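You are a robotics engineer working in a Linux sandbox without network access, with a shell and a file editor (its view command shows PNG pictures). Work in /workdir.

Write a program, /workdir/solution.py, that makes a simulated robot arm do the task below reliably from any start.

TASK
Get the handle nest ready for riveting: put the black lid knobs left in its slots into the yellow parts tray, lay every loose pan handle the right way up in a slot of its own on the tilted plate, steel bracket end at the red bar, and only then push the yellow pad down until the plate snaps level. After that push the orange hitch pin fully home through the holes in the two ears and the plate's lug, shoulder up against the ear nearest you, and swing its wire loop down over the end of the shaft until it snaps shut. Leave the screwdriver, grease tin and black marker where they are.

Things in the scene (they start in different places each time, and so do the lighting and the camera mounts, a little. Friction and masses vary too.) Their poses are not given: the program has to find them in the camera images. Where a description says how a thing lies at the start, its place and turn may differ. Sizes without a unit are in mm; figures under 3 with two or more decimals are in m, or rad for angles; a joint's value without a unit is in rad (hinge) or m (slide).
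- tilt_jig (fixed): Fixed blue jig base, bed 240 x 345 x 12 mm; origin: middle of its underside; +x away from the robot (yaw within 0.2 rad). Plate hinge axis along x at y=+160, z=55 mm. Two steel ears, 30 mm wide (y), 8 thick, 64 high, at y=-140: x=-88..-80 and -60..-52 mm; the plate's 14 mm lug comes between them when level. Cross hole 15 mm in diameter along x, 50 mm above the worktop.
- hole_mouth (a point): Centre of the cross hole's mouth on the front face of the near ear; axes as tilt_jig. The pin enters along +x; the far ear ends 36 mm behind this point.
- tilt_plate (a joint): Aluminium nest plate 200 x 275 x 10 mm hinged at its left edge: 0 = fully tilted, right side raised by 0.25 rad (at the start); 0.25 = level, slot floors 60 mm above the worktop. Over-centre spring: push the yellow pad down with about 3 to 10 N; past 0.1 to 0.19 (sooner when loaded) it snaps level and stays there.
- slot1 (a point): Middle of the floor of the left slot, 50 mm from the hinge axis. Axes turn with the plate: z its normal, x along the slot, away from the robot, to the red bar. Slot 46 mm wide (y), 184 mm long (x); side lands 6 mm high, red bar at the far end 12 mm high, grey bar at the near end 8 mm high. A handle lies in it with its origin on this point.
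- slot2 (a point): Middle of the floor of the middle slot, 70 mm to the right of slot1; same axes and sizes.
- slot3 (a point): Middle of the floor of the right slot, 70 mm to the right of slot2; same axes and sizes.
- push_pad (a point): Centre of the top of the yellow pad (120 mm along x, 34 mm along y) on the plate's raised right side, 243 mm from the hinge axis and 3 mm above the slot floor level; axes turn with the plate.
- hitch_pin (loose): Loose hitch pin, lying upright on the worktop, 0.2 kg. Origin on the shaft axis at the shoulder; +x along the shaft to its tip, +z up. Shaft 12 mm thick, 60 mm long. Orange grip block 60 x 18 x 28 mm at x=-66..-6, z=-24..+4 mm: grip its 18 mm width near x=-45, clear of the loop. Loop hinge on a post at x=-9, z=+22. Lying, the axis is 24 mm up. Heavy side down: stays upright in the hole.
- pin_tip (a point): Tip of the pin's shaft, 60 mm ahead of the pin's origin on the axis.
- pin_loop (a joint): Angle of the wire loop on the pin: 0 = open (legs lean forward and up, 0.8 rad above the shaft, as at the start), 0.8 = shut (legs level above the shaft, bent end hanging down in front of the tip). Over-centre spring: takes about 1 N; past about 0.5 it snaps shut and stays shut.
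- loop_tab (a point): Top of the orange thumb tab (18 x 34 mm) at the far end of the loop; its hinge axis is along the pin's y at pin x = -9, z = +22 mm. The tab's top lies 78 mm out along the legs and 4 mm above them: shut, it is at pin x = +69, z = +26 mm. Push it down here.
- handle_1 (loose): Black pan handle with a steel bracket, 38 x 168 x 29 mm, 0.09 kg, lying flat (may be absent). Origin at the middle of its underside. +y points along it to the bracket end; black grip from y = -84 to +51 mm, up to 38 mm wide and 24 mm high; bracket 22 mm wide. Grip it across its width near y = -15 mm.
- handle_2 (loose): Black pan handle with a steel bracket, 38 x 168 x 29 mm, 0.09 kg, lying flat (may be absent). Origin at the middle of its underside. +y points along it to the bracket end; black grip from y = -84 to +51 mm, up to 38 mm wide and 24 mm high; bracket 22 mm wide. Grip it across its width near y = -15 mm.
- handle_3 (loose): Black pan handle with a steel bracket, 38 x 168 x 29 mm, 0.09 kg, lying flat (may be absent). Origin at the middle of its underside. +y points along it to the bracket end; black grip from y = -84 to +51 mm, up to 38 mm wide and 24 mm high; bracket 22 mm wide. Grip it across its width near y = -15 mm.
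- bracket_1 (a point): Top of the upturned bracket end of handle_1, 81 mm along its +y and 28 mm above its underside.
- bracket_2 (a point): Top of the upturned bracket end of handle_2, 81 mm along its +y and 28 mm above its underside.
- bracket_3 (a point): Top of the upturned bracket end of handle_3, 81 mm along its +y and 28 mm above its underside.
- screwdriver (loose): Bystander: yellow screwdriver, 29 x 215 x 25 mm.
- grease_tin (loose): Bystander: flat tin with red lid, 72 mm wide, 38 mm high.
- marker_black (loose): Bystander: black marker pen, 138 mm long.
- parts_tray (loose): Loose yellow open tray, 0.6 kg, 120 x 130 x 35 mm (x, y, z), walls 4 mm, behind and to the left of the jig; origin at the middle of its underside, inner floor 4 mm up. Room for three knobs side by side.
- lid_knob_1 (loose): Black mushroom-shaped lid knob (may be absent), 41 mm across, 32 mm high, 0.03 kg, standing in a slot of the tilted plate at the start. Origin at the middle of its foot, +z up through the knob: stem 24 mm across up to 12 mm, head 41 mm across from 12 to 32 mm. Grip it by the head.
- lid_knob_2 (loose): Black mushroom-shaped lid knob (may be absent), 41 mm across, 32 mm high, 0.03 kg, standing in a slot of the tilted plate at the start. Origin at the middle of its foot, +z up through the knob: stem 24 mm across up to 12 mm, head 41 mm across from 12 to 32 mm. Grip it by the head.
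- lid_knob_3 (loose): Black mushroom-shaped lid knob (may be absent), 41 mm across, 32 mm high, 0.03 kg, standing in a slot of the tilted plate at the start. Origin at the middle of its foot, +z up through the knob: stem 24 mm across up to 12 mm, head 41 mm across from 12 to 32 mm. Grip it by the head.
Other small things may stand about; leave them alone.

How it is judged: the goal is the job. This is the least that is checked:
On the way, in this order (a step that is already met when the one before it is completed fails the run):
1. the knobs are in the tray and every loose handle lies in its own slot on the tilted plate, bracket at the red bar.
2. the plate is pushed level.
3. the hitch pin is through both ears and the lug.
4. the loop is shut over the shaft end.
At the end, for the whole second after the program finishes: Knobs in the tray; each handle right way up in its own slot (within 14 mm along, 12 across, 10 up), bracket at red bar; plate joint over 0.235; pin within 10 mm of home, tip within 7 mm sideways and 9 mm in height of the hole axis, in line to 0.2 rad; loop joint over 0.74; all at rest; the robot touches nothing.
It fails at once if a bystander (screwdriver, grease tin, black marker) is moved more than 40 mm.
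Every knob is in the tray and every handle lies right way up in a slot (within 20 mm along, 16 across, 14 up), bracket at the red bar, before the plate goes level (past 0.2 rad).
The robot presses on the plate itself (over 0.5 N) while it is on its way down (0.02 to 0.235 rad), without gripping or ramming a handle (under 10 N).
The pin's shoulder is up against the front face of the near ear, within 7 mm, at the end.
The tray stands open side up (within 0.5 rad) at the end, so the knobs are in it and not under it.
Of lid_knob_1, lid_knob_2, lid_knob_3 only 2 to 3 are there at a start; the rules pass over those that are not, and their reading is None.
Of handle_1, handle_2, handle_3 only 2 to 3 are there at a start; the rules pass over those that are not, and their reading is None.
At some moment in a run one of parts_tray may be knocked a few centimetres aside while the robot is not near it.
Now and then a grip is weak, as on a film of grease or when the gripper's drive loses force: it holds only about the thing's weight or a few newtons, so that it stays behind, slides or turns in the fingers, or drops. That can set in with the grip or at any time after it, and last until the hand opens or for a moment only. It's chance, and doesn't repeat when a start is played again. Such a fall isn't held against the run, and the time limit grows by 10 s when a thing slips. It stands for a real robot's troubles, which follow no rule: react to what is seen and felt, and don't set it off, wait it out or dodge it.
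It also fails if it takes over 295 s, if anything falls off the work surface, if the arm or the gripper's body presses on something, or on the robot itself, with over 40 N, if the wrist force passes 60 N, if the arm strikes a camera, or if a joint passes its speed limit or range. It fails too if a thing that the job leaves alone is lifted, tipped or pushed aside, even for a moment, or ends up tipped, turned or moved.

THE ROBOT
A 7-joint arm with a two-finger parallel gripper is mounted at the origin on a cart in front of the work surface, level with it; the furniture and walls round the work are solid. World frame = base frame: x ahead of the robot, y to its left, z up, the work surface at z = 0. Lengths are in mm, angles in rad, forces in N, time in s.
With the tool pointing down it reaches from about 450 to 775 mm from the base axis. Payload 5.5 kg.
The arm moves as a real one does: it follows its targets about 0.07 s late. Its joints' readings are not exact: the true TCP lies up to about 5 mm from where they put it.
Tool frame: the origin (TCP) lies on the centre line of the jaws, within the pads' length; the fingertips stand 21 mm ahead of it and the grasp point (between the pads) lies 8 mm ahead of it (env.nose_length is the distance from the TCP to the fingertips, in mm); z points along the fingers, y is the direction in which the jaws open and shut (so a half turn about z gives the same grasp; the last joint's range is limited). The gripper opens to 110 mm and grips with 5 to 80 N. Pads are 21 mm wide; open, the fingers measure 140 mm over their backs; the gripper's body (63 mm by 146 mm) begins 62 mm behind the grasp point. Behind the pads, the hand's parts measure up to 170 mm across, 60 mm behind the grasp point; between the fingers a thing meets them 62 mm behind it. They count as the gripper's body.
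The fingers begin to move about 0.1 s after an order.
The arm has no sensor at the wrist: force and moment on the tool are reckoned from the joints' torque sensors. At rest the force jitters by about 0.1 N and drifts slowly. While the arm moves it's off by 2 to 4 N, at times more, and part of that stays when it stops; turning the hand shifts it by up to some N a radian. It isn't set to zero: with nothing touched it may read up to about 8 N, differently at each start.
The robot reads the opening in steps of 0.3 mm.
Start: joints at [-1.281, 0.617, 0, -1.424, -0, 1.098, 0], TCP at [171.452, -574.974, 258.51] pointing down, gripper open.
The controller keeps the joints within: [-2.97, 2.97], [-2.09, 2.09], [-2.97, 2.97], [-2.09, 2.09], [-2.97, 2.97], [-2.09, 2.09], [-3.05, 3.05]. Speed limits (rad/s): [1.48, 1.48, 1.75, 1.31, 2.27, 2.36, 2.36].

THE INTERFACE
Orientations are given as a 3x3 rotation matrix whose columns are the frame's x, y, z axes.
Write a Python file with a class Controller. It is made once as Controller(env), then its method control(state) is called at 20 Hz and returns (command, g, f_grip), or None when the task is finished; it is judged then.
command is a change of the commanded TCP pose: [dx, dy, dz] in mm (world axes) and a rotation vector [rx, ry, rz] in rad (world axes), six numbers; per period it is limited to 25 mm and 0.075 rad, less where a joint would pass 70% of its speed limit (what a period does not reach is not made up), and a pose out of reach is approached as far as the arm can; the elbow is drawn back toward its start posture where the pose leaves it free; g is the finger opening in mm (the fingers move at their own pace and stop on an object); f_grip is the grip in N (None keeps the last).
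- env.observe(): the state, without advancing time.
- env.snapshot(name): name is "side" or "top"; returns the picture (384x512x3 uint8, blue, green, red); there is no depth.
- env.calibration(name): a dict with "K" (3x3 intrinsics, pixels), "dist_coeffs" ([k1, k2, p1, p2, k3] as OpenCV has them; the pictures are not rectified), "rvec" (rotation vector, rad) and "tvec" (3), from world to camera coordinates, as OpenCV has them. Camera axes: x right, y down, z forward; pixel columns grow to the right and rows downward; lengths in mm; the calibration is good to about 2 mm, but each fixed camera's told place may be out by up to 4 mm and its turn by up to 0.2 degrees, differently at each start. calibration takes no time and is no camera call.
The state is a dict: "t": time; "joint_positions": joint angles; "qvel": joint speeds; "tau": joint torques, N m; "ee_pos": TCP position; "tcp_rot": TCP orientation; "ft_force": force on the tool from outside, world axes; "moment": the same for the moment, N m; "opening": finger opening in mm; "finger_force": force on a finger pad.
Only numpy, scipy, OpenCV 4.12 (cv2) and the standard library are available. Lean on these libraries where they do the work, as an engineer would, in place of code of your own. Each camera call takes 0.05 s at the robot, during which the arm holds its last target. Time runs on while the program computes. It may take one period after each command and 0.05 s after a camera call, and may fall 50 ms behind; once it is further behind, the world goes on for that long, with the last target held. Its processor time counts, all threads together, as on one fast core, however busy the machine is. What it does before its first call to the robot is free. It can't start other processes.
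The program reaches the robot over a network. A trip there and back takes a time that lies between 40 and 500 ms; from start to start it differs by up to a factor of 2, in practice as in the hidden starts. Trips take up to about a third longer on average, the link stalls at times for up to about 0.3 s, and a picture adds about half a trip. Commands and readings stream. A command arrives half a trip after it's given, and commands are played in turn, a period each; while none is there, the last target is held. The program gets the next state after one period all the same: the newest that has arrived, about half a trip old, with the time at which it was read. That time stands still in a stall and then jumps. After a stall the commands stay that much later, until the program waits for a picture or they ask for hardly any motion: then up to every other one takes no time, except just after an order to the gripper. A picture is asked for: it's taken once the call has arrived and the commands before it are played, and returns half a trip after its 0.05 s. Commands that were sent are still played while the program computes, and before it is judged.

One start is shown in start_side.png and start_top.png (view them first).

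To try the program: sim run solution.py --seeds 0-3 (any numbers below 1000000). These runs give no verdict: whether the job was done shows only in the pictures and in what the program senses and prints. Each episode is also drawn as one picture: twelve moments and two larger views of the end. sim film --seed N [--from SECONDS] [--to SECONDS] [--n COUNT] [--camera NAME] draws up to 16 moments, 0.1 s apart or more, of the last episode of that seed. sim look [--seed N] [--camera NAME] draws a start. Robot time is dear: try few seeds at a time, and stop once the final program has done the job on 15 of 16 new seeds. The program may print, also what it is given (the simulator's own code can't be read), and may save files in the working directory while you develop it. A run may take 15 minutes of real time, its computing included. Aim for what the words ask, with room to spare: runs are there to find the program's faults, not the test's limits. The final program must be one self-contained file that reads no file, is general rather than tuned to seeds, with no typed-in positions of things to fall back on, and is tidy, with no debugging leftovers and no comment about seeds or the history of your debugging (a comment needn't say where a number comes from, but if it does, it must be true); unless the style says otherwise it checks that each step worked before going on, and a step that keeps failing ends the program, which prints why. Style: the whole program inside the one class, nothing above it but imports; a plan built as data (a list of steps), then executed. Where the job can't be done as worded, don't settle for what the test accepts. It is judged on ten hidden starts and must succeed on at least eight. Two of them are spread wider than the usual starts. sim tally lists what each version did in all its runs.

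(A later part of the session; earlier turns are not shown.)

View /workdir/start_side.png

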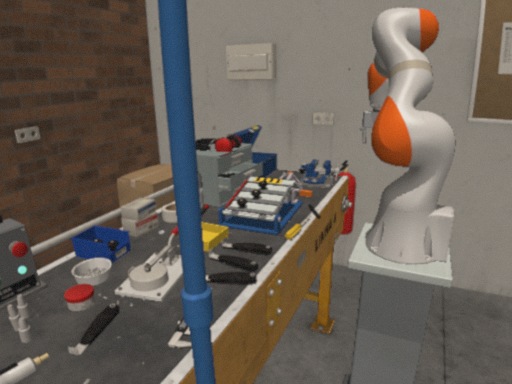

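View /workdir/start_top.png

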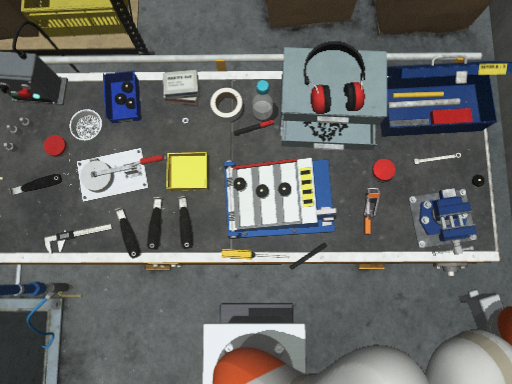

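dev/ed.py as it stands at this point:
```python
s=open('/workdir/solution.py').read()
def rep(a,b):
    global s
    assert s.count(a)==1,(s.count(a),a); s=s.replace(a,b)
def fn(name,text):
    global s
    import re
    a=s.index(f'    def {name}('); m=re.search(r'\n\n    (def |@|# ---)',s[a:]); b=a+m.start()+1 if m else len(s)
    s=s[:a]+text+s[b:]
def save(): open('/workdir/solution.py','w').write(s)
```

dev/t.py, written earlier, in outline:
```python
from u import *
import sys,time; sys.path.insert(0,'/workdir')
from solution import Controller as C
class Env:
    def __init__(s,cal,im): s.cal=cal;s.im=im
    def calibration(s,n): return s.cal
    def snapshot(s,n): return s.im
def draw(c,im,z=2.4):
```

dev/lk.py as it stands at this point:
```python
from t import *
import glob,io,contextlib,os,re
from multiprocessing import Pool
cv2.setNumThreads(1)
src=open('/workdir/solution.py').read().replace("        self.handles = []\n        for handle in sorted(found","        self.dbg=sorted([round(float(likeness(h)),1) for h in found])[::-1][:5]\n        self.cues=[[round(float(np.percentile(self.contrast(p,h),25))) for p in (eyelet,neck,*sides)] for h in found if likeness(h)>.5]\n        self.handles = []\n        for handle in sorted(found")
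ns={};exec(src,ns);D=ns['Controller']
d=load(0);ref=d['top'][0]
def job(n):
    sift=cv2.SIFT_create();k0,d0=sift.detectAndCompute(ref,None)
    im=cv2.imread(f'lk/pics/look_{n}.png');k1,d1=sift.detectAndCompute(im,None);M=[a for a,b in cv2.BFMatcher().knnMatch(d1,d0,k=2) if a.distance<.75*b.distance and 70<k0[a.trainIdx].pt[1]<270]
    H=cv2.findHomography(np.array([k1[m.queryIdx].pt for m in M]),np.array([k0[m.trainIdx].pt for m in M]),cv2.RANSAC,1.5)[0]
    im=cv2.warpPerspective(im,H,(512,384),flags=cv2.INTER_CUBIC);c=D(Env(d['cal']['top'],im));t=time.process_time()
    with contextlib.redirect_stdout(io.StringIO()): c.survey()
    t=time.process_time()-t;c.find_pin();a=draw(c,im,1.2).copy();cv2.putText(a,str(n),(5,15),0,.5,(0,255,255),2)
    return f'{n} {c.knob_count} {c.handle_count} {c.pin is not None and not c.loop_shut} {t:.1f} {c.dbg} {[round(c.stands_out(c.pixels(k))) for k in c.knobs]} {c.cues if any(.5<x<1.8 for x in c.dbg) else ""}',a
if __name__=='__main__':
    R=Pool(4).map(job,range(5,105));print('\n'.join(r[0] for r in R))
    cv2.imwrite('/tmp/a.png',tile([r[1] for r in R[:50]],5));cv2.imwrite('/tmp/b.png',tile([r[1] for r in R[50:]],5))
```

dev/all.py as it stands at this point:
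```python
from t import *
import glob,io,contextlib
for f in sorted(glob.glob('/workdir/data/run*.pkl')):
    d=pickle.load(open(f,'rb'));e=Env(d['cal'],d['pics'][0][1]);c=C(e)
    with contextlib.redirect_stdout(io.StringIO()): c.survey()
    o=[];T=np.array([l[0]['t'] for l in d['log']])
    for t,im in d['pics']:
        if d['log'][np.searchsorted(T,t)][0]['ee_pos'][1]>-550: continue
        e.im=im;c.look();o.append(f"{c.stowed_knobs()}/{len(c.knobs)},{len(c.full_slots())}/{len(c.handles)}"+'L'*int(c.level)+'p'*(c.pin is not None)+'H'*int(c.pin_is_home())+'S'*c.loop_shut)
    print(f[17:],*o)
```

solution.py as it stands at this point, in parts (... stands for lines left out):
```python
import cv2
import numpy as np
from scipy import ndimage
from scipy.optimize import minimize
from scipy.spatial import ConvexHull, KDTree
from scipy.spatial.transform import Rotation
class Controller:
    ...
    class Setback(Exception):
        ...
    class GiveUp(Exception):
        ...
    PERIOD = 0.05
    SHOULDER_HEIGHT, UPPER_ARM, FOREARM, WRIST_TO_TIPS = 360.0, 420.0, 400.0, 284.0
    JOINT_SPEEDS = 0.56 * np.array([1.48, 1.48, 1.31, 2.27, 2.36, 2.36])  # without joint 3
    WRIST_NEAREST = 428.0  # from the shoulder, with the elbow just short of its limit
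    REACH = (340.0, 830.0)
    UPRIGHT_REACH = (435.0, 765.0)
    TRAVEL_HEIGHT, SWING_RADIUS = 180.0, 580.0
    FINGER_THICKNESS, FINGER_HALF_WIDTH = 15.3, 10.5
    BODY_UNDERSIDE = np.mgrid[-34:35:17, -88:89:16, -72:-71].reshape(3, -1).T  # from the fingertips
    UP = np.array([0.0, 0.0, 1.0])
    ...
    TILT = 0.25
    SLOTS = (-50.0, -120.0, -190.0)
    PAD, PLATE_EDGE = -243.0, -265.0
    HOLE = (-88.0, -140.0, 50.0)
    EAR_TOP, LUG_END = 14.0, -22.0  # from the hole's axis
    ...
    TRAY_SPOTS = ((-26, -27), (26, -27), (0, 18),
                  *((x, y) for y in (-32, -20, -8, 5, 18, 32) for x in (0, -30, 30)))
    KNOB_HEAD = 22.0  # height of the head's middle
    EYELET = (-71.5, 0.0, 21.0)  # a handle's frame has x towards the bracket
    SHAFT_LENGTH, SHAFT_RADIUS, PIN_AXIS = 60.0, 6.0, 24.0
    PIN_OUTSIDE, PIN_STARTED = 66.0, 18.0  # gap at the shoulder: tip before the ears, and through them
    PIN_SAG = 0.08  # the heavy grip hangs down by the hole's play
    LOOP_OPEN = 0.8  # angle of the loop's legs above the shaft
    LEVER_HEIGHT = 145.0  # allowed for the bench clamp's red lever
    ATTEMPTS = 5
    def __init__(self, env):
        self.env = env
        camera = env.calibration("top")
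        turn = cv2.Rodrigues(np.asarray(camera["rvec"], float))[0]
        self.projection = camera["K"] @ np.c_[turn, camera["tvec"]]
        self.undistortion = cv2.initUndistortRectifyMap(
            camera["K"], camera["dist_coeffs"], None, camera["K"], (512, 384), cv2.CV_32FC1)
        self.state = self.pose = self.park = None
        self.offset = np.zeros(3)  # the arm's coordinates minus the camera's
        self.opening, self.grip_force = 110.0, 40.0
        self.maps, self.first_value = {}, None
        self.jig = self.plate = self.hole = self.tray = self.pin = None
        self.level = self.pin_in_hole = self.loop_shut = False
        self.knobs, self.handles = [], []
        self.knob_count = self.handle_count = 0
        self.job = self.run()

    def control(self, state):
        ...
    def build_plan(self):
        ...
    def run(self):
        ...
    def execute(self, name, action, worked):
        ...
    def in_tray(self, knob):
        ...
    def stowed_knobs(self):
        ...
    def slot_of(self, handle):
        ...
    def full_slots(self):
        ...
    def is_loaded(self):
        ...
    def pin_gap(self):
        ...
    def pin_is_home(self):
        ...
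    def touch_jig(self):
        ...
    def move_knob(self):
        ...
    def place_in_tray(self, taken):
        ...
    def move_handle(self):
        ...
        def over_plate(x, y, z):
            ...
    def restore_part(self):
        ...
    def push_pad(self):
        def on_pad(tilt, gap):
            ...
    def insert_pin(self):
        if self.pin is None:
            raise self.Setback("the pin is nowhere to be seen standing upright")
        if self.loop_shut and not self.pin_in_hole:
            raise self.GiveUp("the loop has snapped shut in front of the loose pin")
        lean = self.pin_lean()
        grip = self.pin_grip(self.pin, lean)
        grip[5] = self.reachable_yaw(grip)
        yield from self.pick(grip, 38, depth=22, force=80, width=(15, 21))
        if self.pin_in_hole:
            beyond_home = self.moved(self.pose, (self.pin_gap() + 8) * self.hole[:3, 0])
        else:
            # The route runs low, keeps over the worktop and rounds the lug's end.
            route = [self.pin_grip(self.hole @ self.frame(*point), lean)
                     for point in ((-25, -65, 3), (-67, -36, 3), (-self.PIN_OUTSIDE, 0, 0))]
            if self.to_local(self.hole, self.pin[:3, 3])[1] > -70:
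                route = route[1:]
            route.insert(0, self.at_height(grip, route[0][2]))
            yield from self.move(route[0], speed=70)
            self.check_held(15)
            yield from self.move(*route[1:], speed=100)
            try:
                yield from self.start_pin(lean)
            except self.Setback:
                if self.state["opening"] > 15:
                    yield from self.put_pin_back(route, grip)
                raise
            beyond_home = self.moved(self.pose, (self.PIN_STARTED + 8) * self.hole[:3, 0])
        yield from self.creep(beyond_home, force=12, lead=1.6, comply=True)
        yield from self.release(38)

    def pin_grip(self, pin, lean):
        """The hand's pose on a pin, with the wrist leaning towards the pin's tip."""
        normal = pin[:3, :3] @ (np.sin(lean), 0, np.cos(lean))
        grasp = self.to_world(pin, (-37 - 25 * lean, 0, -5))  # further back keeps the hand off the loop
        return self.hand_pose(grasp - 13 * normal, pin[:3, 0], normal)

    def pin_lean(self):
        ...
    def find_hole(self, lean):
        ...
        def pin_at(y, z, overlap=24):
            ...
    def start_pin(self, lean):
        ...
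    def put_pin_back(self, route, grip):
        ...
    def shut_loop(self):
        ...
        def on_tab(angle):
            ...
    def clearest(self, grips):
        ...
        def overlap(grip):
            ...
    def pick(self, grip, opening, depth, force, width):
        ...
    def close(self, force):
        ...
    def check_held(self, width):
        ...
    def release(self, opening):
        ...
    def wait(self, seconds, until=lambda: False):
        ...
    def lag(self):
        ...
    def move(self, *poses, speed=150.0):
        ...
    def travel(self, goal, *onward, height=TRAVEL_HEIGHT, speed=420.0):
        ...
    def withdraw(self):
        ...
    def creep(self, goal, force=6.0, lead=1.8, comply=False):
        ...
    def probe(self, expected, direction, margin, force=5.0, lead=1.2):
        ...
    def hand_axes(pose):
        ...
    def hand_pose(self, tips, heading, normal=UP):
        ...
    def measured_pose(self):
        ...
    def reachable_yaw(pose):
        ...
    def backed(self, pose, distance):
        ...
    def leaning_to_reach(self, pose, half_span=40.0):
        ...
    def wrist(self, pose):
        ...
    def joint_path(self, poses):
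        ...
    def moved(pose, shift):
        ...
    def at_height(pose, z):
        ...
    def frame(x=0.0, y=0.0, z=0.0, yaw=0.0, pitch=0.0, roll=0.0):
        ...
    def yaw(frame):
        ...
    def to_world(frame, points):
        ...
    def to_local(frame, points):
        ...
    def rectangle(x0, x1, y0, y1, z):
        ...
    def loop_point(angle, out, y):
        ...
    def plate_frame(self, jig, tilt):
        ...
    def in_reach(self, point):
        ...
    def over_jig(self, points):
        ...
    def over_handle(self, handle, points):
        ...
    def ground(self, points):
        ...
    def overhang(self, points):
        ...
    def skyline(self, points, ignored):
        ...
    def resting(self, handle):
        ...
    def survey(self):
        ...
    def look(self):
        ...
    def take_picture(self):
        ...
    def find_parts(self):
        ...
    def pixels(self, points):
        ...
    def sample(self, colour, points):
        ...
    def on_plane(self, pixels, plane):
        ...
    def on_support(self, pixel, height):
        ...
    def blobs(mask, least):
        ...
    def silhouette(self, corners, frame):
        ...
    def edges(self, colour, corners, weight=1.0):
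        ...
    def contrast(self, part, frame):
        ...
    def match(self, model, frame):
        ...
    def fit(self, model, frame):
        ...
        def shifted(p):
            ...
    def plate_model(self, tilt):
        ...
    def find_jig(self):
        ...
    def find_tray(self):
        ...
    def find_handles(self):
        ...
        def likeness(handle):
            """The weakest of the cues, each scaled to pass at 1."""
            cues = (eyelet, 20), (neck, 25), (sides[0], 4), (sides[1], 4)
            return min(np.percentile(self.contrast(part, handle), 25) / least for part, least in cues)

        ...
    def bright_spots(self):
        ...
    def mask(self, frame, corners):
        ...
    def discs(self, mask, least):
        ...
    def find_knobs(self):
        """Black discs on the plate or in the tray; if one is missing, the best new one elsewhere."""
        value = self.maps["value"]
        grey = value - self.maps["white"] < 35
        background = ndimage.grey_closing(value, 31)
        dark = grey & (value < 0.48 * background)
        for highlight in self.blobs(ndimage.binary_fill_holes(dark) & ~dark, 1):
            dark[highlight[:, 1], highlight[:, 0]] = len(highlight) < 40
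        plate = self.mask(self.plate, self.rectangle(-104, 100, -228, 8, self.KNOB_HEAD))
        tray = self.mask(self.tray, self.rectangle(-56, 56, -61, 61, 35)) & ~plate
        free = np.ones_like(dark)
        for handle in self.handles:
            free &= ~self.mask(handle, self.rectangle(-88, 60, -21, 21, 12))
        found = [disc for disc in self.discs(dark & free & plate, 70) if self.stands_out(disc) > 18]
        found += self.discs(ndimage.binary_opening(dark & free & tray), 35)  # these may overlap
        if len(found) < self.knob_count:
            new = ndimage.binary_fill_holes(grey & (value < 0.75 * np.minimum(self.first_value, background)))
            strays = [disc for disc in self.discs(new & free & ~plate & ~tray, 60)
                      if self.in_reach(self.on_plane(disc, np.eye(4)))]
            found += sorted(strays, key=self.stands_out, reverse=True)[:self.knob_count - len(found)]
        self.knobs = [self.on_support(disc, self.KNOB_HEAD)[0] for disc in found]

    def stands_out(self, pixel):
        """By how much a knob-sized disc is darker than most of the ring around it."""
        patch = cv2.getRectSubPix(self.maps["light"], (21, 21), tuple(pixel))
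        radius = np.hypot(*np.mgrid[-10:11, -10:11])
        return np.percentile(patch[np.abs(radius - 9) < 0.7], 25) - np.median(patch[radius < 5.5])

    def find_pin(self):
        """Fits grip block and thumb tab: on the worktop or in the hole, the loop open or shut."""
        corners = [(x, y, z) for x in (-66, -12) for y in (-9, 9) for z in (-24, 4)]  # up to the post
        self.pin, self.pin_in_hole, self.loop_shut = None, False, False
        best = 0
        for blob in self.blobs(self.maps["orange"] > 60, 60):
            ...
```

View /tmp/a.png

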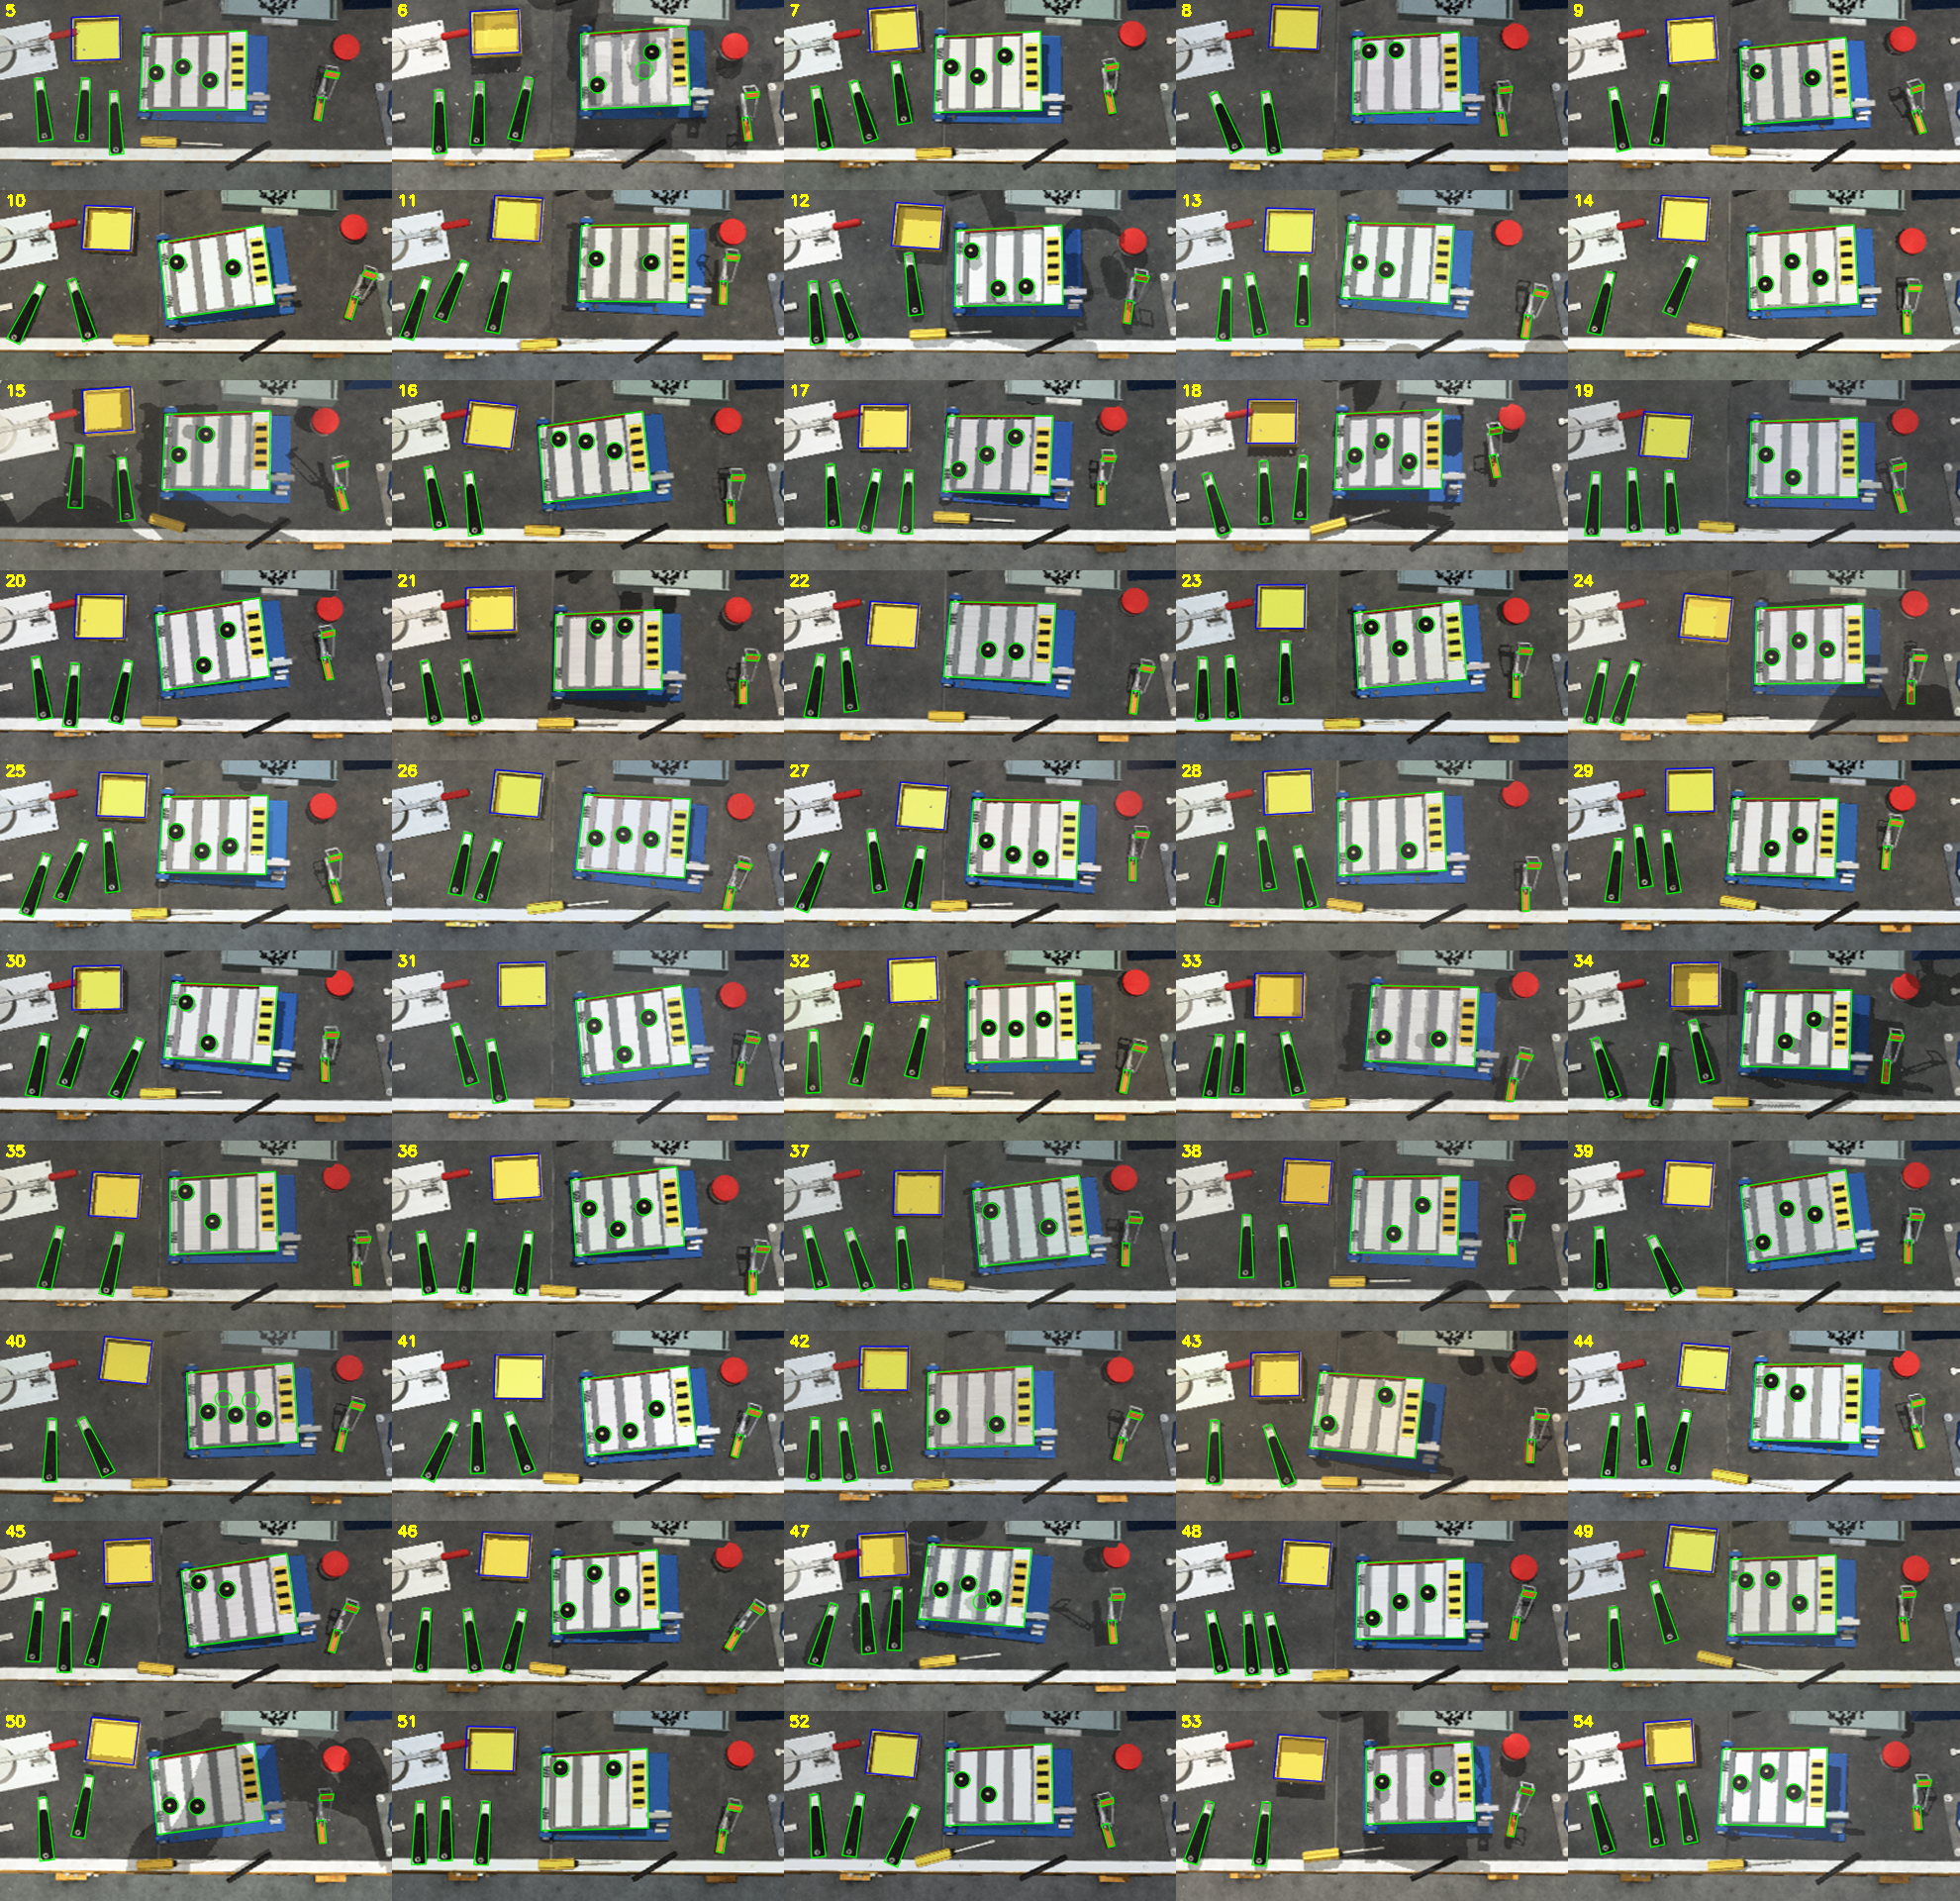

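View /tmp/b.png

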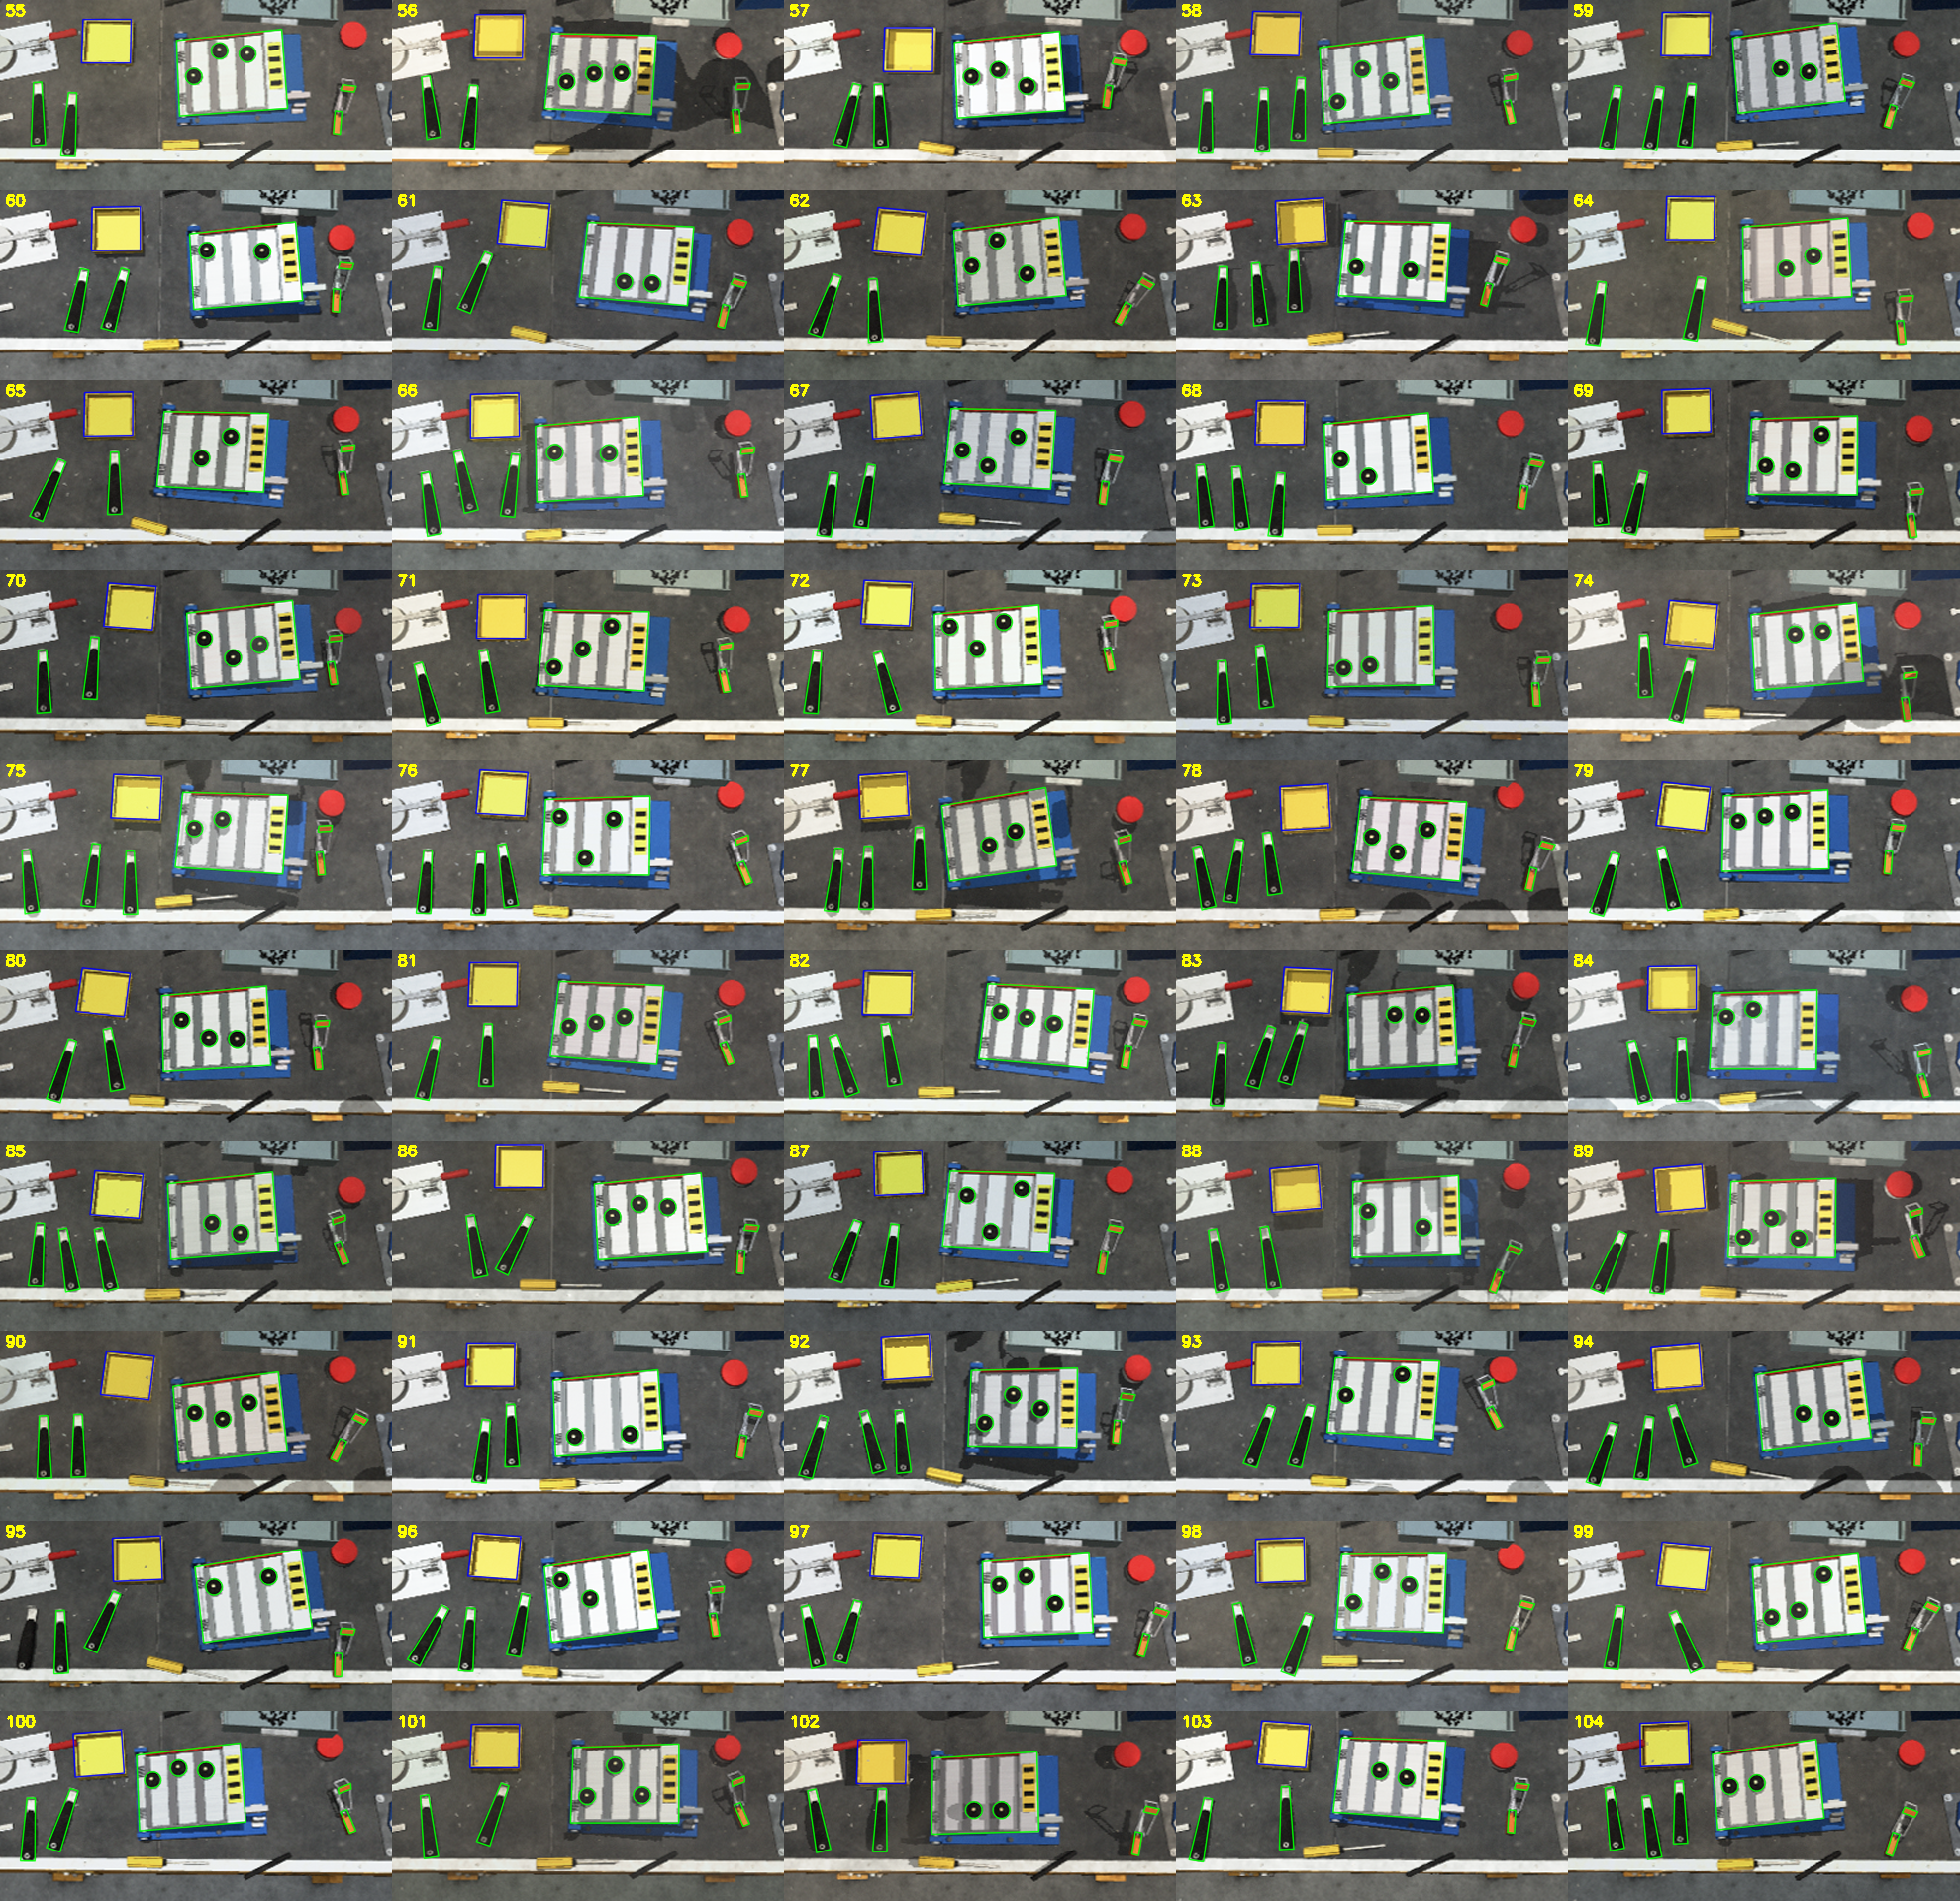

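```bash
cd /workdir/dev; python3 - <<'E'
from ed import *
rep('''            cues = (eyelet, 20), (neck, 25), (sides[0], 4), (sides[1], 4)
            return min(np.percentile(self.contrast(part, handle), 25) / least for part, least in cues)
''','''            ring, end, *flanks = (np.percentile(self.contrast(part, handle), 25) for part in (eyelet, neck, *sides))
            return min(ring / 15, end / 25, sum(flanks) / 15, 1 + min(flanks) / 4)
''')
rep('value < 0.48 * background','value < 0.55 * background')
rep('if self.stands_out(disc) > 18]','if self.stands_out(disc) > 45]')
fn('stands_out','''    def stands_out(self, pixel):
        """How much darker a knob-sized disc is than most of the ring around it; a bright stud adds to it."""
        patch = cv2.getRectSubPix(self.maps["light"], (21, 21), tuple(pixel))
        radius = np.hypot(*np.mgrid[-10:11, -10:11])
        stud = patch[radius < 2.5].max() > np.percentile(patch[np.abs(radius - 4.5) < 0.6], 90) + 30
        return np.percentile(patch[np.abs(radius - 9) < 0.7], 25) - np.median(patch[radius < 5.5]) + 20 * stud
''')
rep('''            if self.to_local(self.hole, self.pin[:3, 3])[1] > -70:
''','''            x, y, _ = self.to_local(self.hole, self.pin[:3, 3])
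            if x < -self.SHAFT_LENGTH and y > -40:
''')
rep('''        lean = self.pin_lean()
        grip =''','''        self.grip_shortfall = 0.0
        lean = self.pin_lean()
        grip =''')
rep('''width=(15, 21))
''','''width=(15, 21))
        self.grip_shortfall = self.pose[2] - grip[2]
''')
rep('''        grasp = self.to_world(pin, (-37 - 25 * lean, 0, -5))  # further back keeps the hand off the loop
''','''        along = -37 - 25 * lean  # further back keeps a leaning hand off the loop
        grasp = self.to_world(pin, (along, 0, self.grip_shortfall - 5))
''')
rep('''        self.maps, self.first''','''        self.grip_shortfall = 0.0  # by how much the fingers were stopped above their place on the pin
        self.maps, self.first''')
save()
E
sed -i 's/{t:.1f} {c.dbg}/{c.to_local(c.hole,c.pin[:3,3])[:2].round()} {c.dbg}/' lk.py; OMP_NUM_THREADS=1 python3 lk.py > lk.txt; cut -d' ' -f1-4 lk.txt | sed 's/True//' | tr '\n' '|'; sed -E 's/.*True \[ *[-0-9.]+ +([-0-9.]+).*/\1/' lk.txt | sort -n | sed -n '1,3p;96,100p'; grep '\[\[' lk.txt
cat > aug.py <<'E'
from t import *
import glob,io,contextlib
from multiprocessing import Pool
cv2.setNumThreads(1)
def seq(d,f):
    e=Env(d['cal'],f(d['pics'][0][1]));c=C(e);o=[];T=np.array([l[0]['t'] for l in d['log']])
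    try:
      with contextlib.redirect_stdout(io.StringIO()): c.survey()
      for t,im in d['pics']:
        if d['log'][np.searchsorted(T,t)][0]['ee_pos'][1]>-550: continue
        e.im=f(im);c.look();o.append(f"{c.stowed_knobs()}/{len(c.knobs)},{len(c.full_slots())}/{len(c.handles)}"+'L'*int(c.level)+'p'*(c.pin is not None)+'H'*int(c.pin_is_home())+'S'*c.loop_shut)
    except C.GiveUp as x: o.append(str(x))
    return o
def job(f):
    d=pickle.load(open(f,'rb'));base=seq(d,lambda x:x);r=np.random.default_rng(len(d['log']));out=[f+' '+base[-1]];V,U=np.indices((384,512))
    for kind,(u,v) in (('glare',(270,190)),('glare',(190,170)),('glare',(335,215)),('shade',(270,190)),('shade',(335,215))):
        u+=r.normal()*10;v+=r.normal()*10;a=r.uniform(0,6.3)
        if kind=='glare': g=.25*np.exp(-((U-u)**2+(V-v)**2)/2/18**2)[...,None];F=lambda im:(im*(1-g)+255*g).astype('u1')
        else: g=cv2.blur(np.where((U-u)*np.cos(a)+(V-v)*np.sin(a)>0,.6,1),(2,2))[...,None];F=lambda im:(im*g).astype('u1')
        bad=[(x,y) for x,y in zip(base,seq(d,F)) if x!=y]
        if bad: out.append(f'   {kind} {u:.0f} {v:.0f} {len(bad)} {bad[:2]}')
    return '\n'.join(out)
print('\n'.join(Pool(4).map(job,sorted(glob.glob('/workdir/data/run*.pkl')))))
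E
OMP_NUM_THREADS=1 python3 aug.py
```

```text
5 3 3 |6 2 3 |7 3 3 |8 2 2 |9 2 2 |10 2 2 |11 2 3 |12 3 3 |13 2 3 |14 3 2 |15 2 2 |16 3 2 |17 3 3 |18 3 3 |19 2 3 |20 2 3 |21 2 2 |22 2 2 |23 3 3 |24 3 2 |25 3 3 |26 3 2 |27 3 3 |28 2 3 |29 2 3 |30 2 3 |31 3 2 |32 3 3 |33 2 3 |34 2 3 |35 2 2 |36 3 3 |37 2 3 |38 2 2 |39 3 2 |40 3 2 |41 3 3 |42 2 3 |43 2 2 |44 2 3 |45 2 3 |46 3 3 |47 3 3 |48 3 3 |49 3 2 |50 2 2 |51 2 3 |52 2 3 |53 2 2 |54 3 3 |55 3 2 |56 3 2 |57 3 2 |58 3 3 |59 2 3 |60 2 2 |61 2 2 |62 3 2 |63 2 3 |64 2 2 |65 2 2 |66 2 3 |67 3 2 |68 2 3 |69 3 2 |70 3 2 |71 3 2 |72 3 2 |73 2 2 |74 2 2 |75 2 3 |76 3 3 |77 2 3 |78 3 3 |79 3 2 |80 3 2 |81 3 2 |82 3 3 |83 2 3 |84 2 2 |85 2 3 |86 3 2 |87 3 2 |88 2 2 |89 3 2 |90 3 2 |91 2 2 |92 3 3 |93 2 2 |94 2 3 |95 2 3 |96 2 3 |97 3 2 |98 3 2 |99 3 2 |100 3 2 |101 3 2 |102 2 2 |103 2 2 |104 2 3 |-263.
-239.
-234.
-71.
-69.
-65.
-63.
-39.
77 2 3 True [  -4. -145.] [4.7, 4.1, 3.5, 0.6, 0.2] [132, 122] [[26, 56, 8, 2], [75, 88, 53, 42], [61, 108, 49, 47], [76, 118, 55, 33]]
83 2 3 True [  52. -134.] [4.4, 4.1, 3.5, 0.7, 0.5] [141, 119] [[30, 65, 5, 6], [73, 103, 45, 35], [77, 88, 51, 33], [65, 121, 53, 33]]
/workdir/data/run16445.pkl 3/3,3/3LpHS
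/workdir/data/run17006.pkl 3/3,2/2LpHS
/workdir/data/run20366.pkl 2/2,3/3Lp
/workdir/data/run22277.pkl 3/3,2/2Lp
/workdir/data/run24310.pkl 2/2,1/1
/workdir/data/run29474.pkl 2/2,2/2LpHS
/workdir/data/run29976.pkl 3/3,2/2LpHS
/workdir/data/run32203.pkl 3/3,1/1
/workdir/data/run38323.pkl 2/2,2/2LpH
/workdir/data/run40468.pkl 2/2,3/3L
/workdir/data/run44151.pkl 3/3,2/2LpHS
/workdir/data/run7569.pkl 2/2,2/2LpH
```

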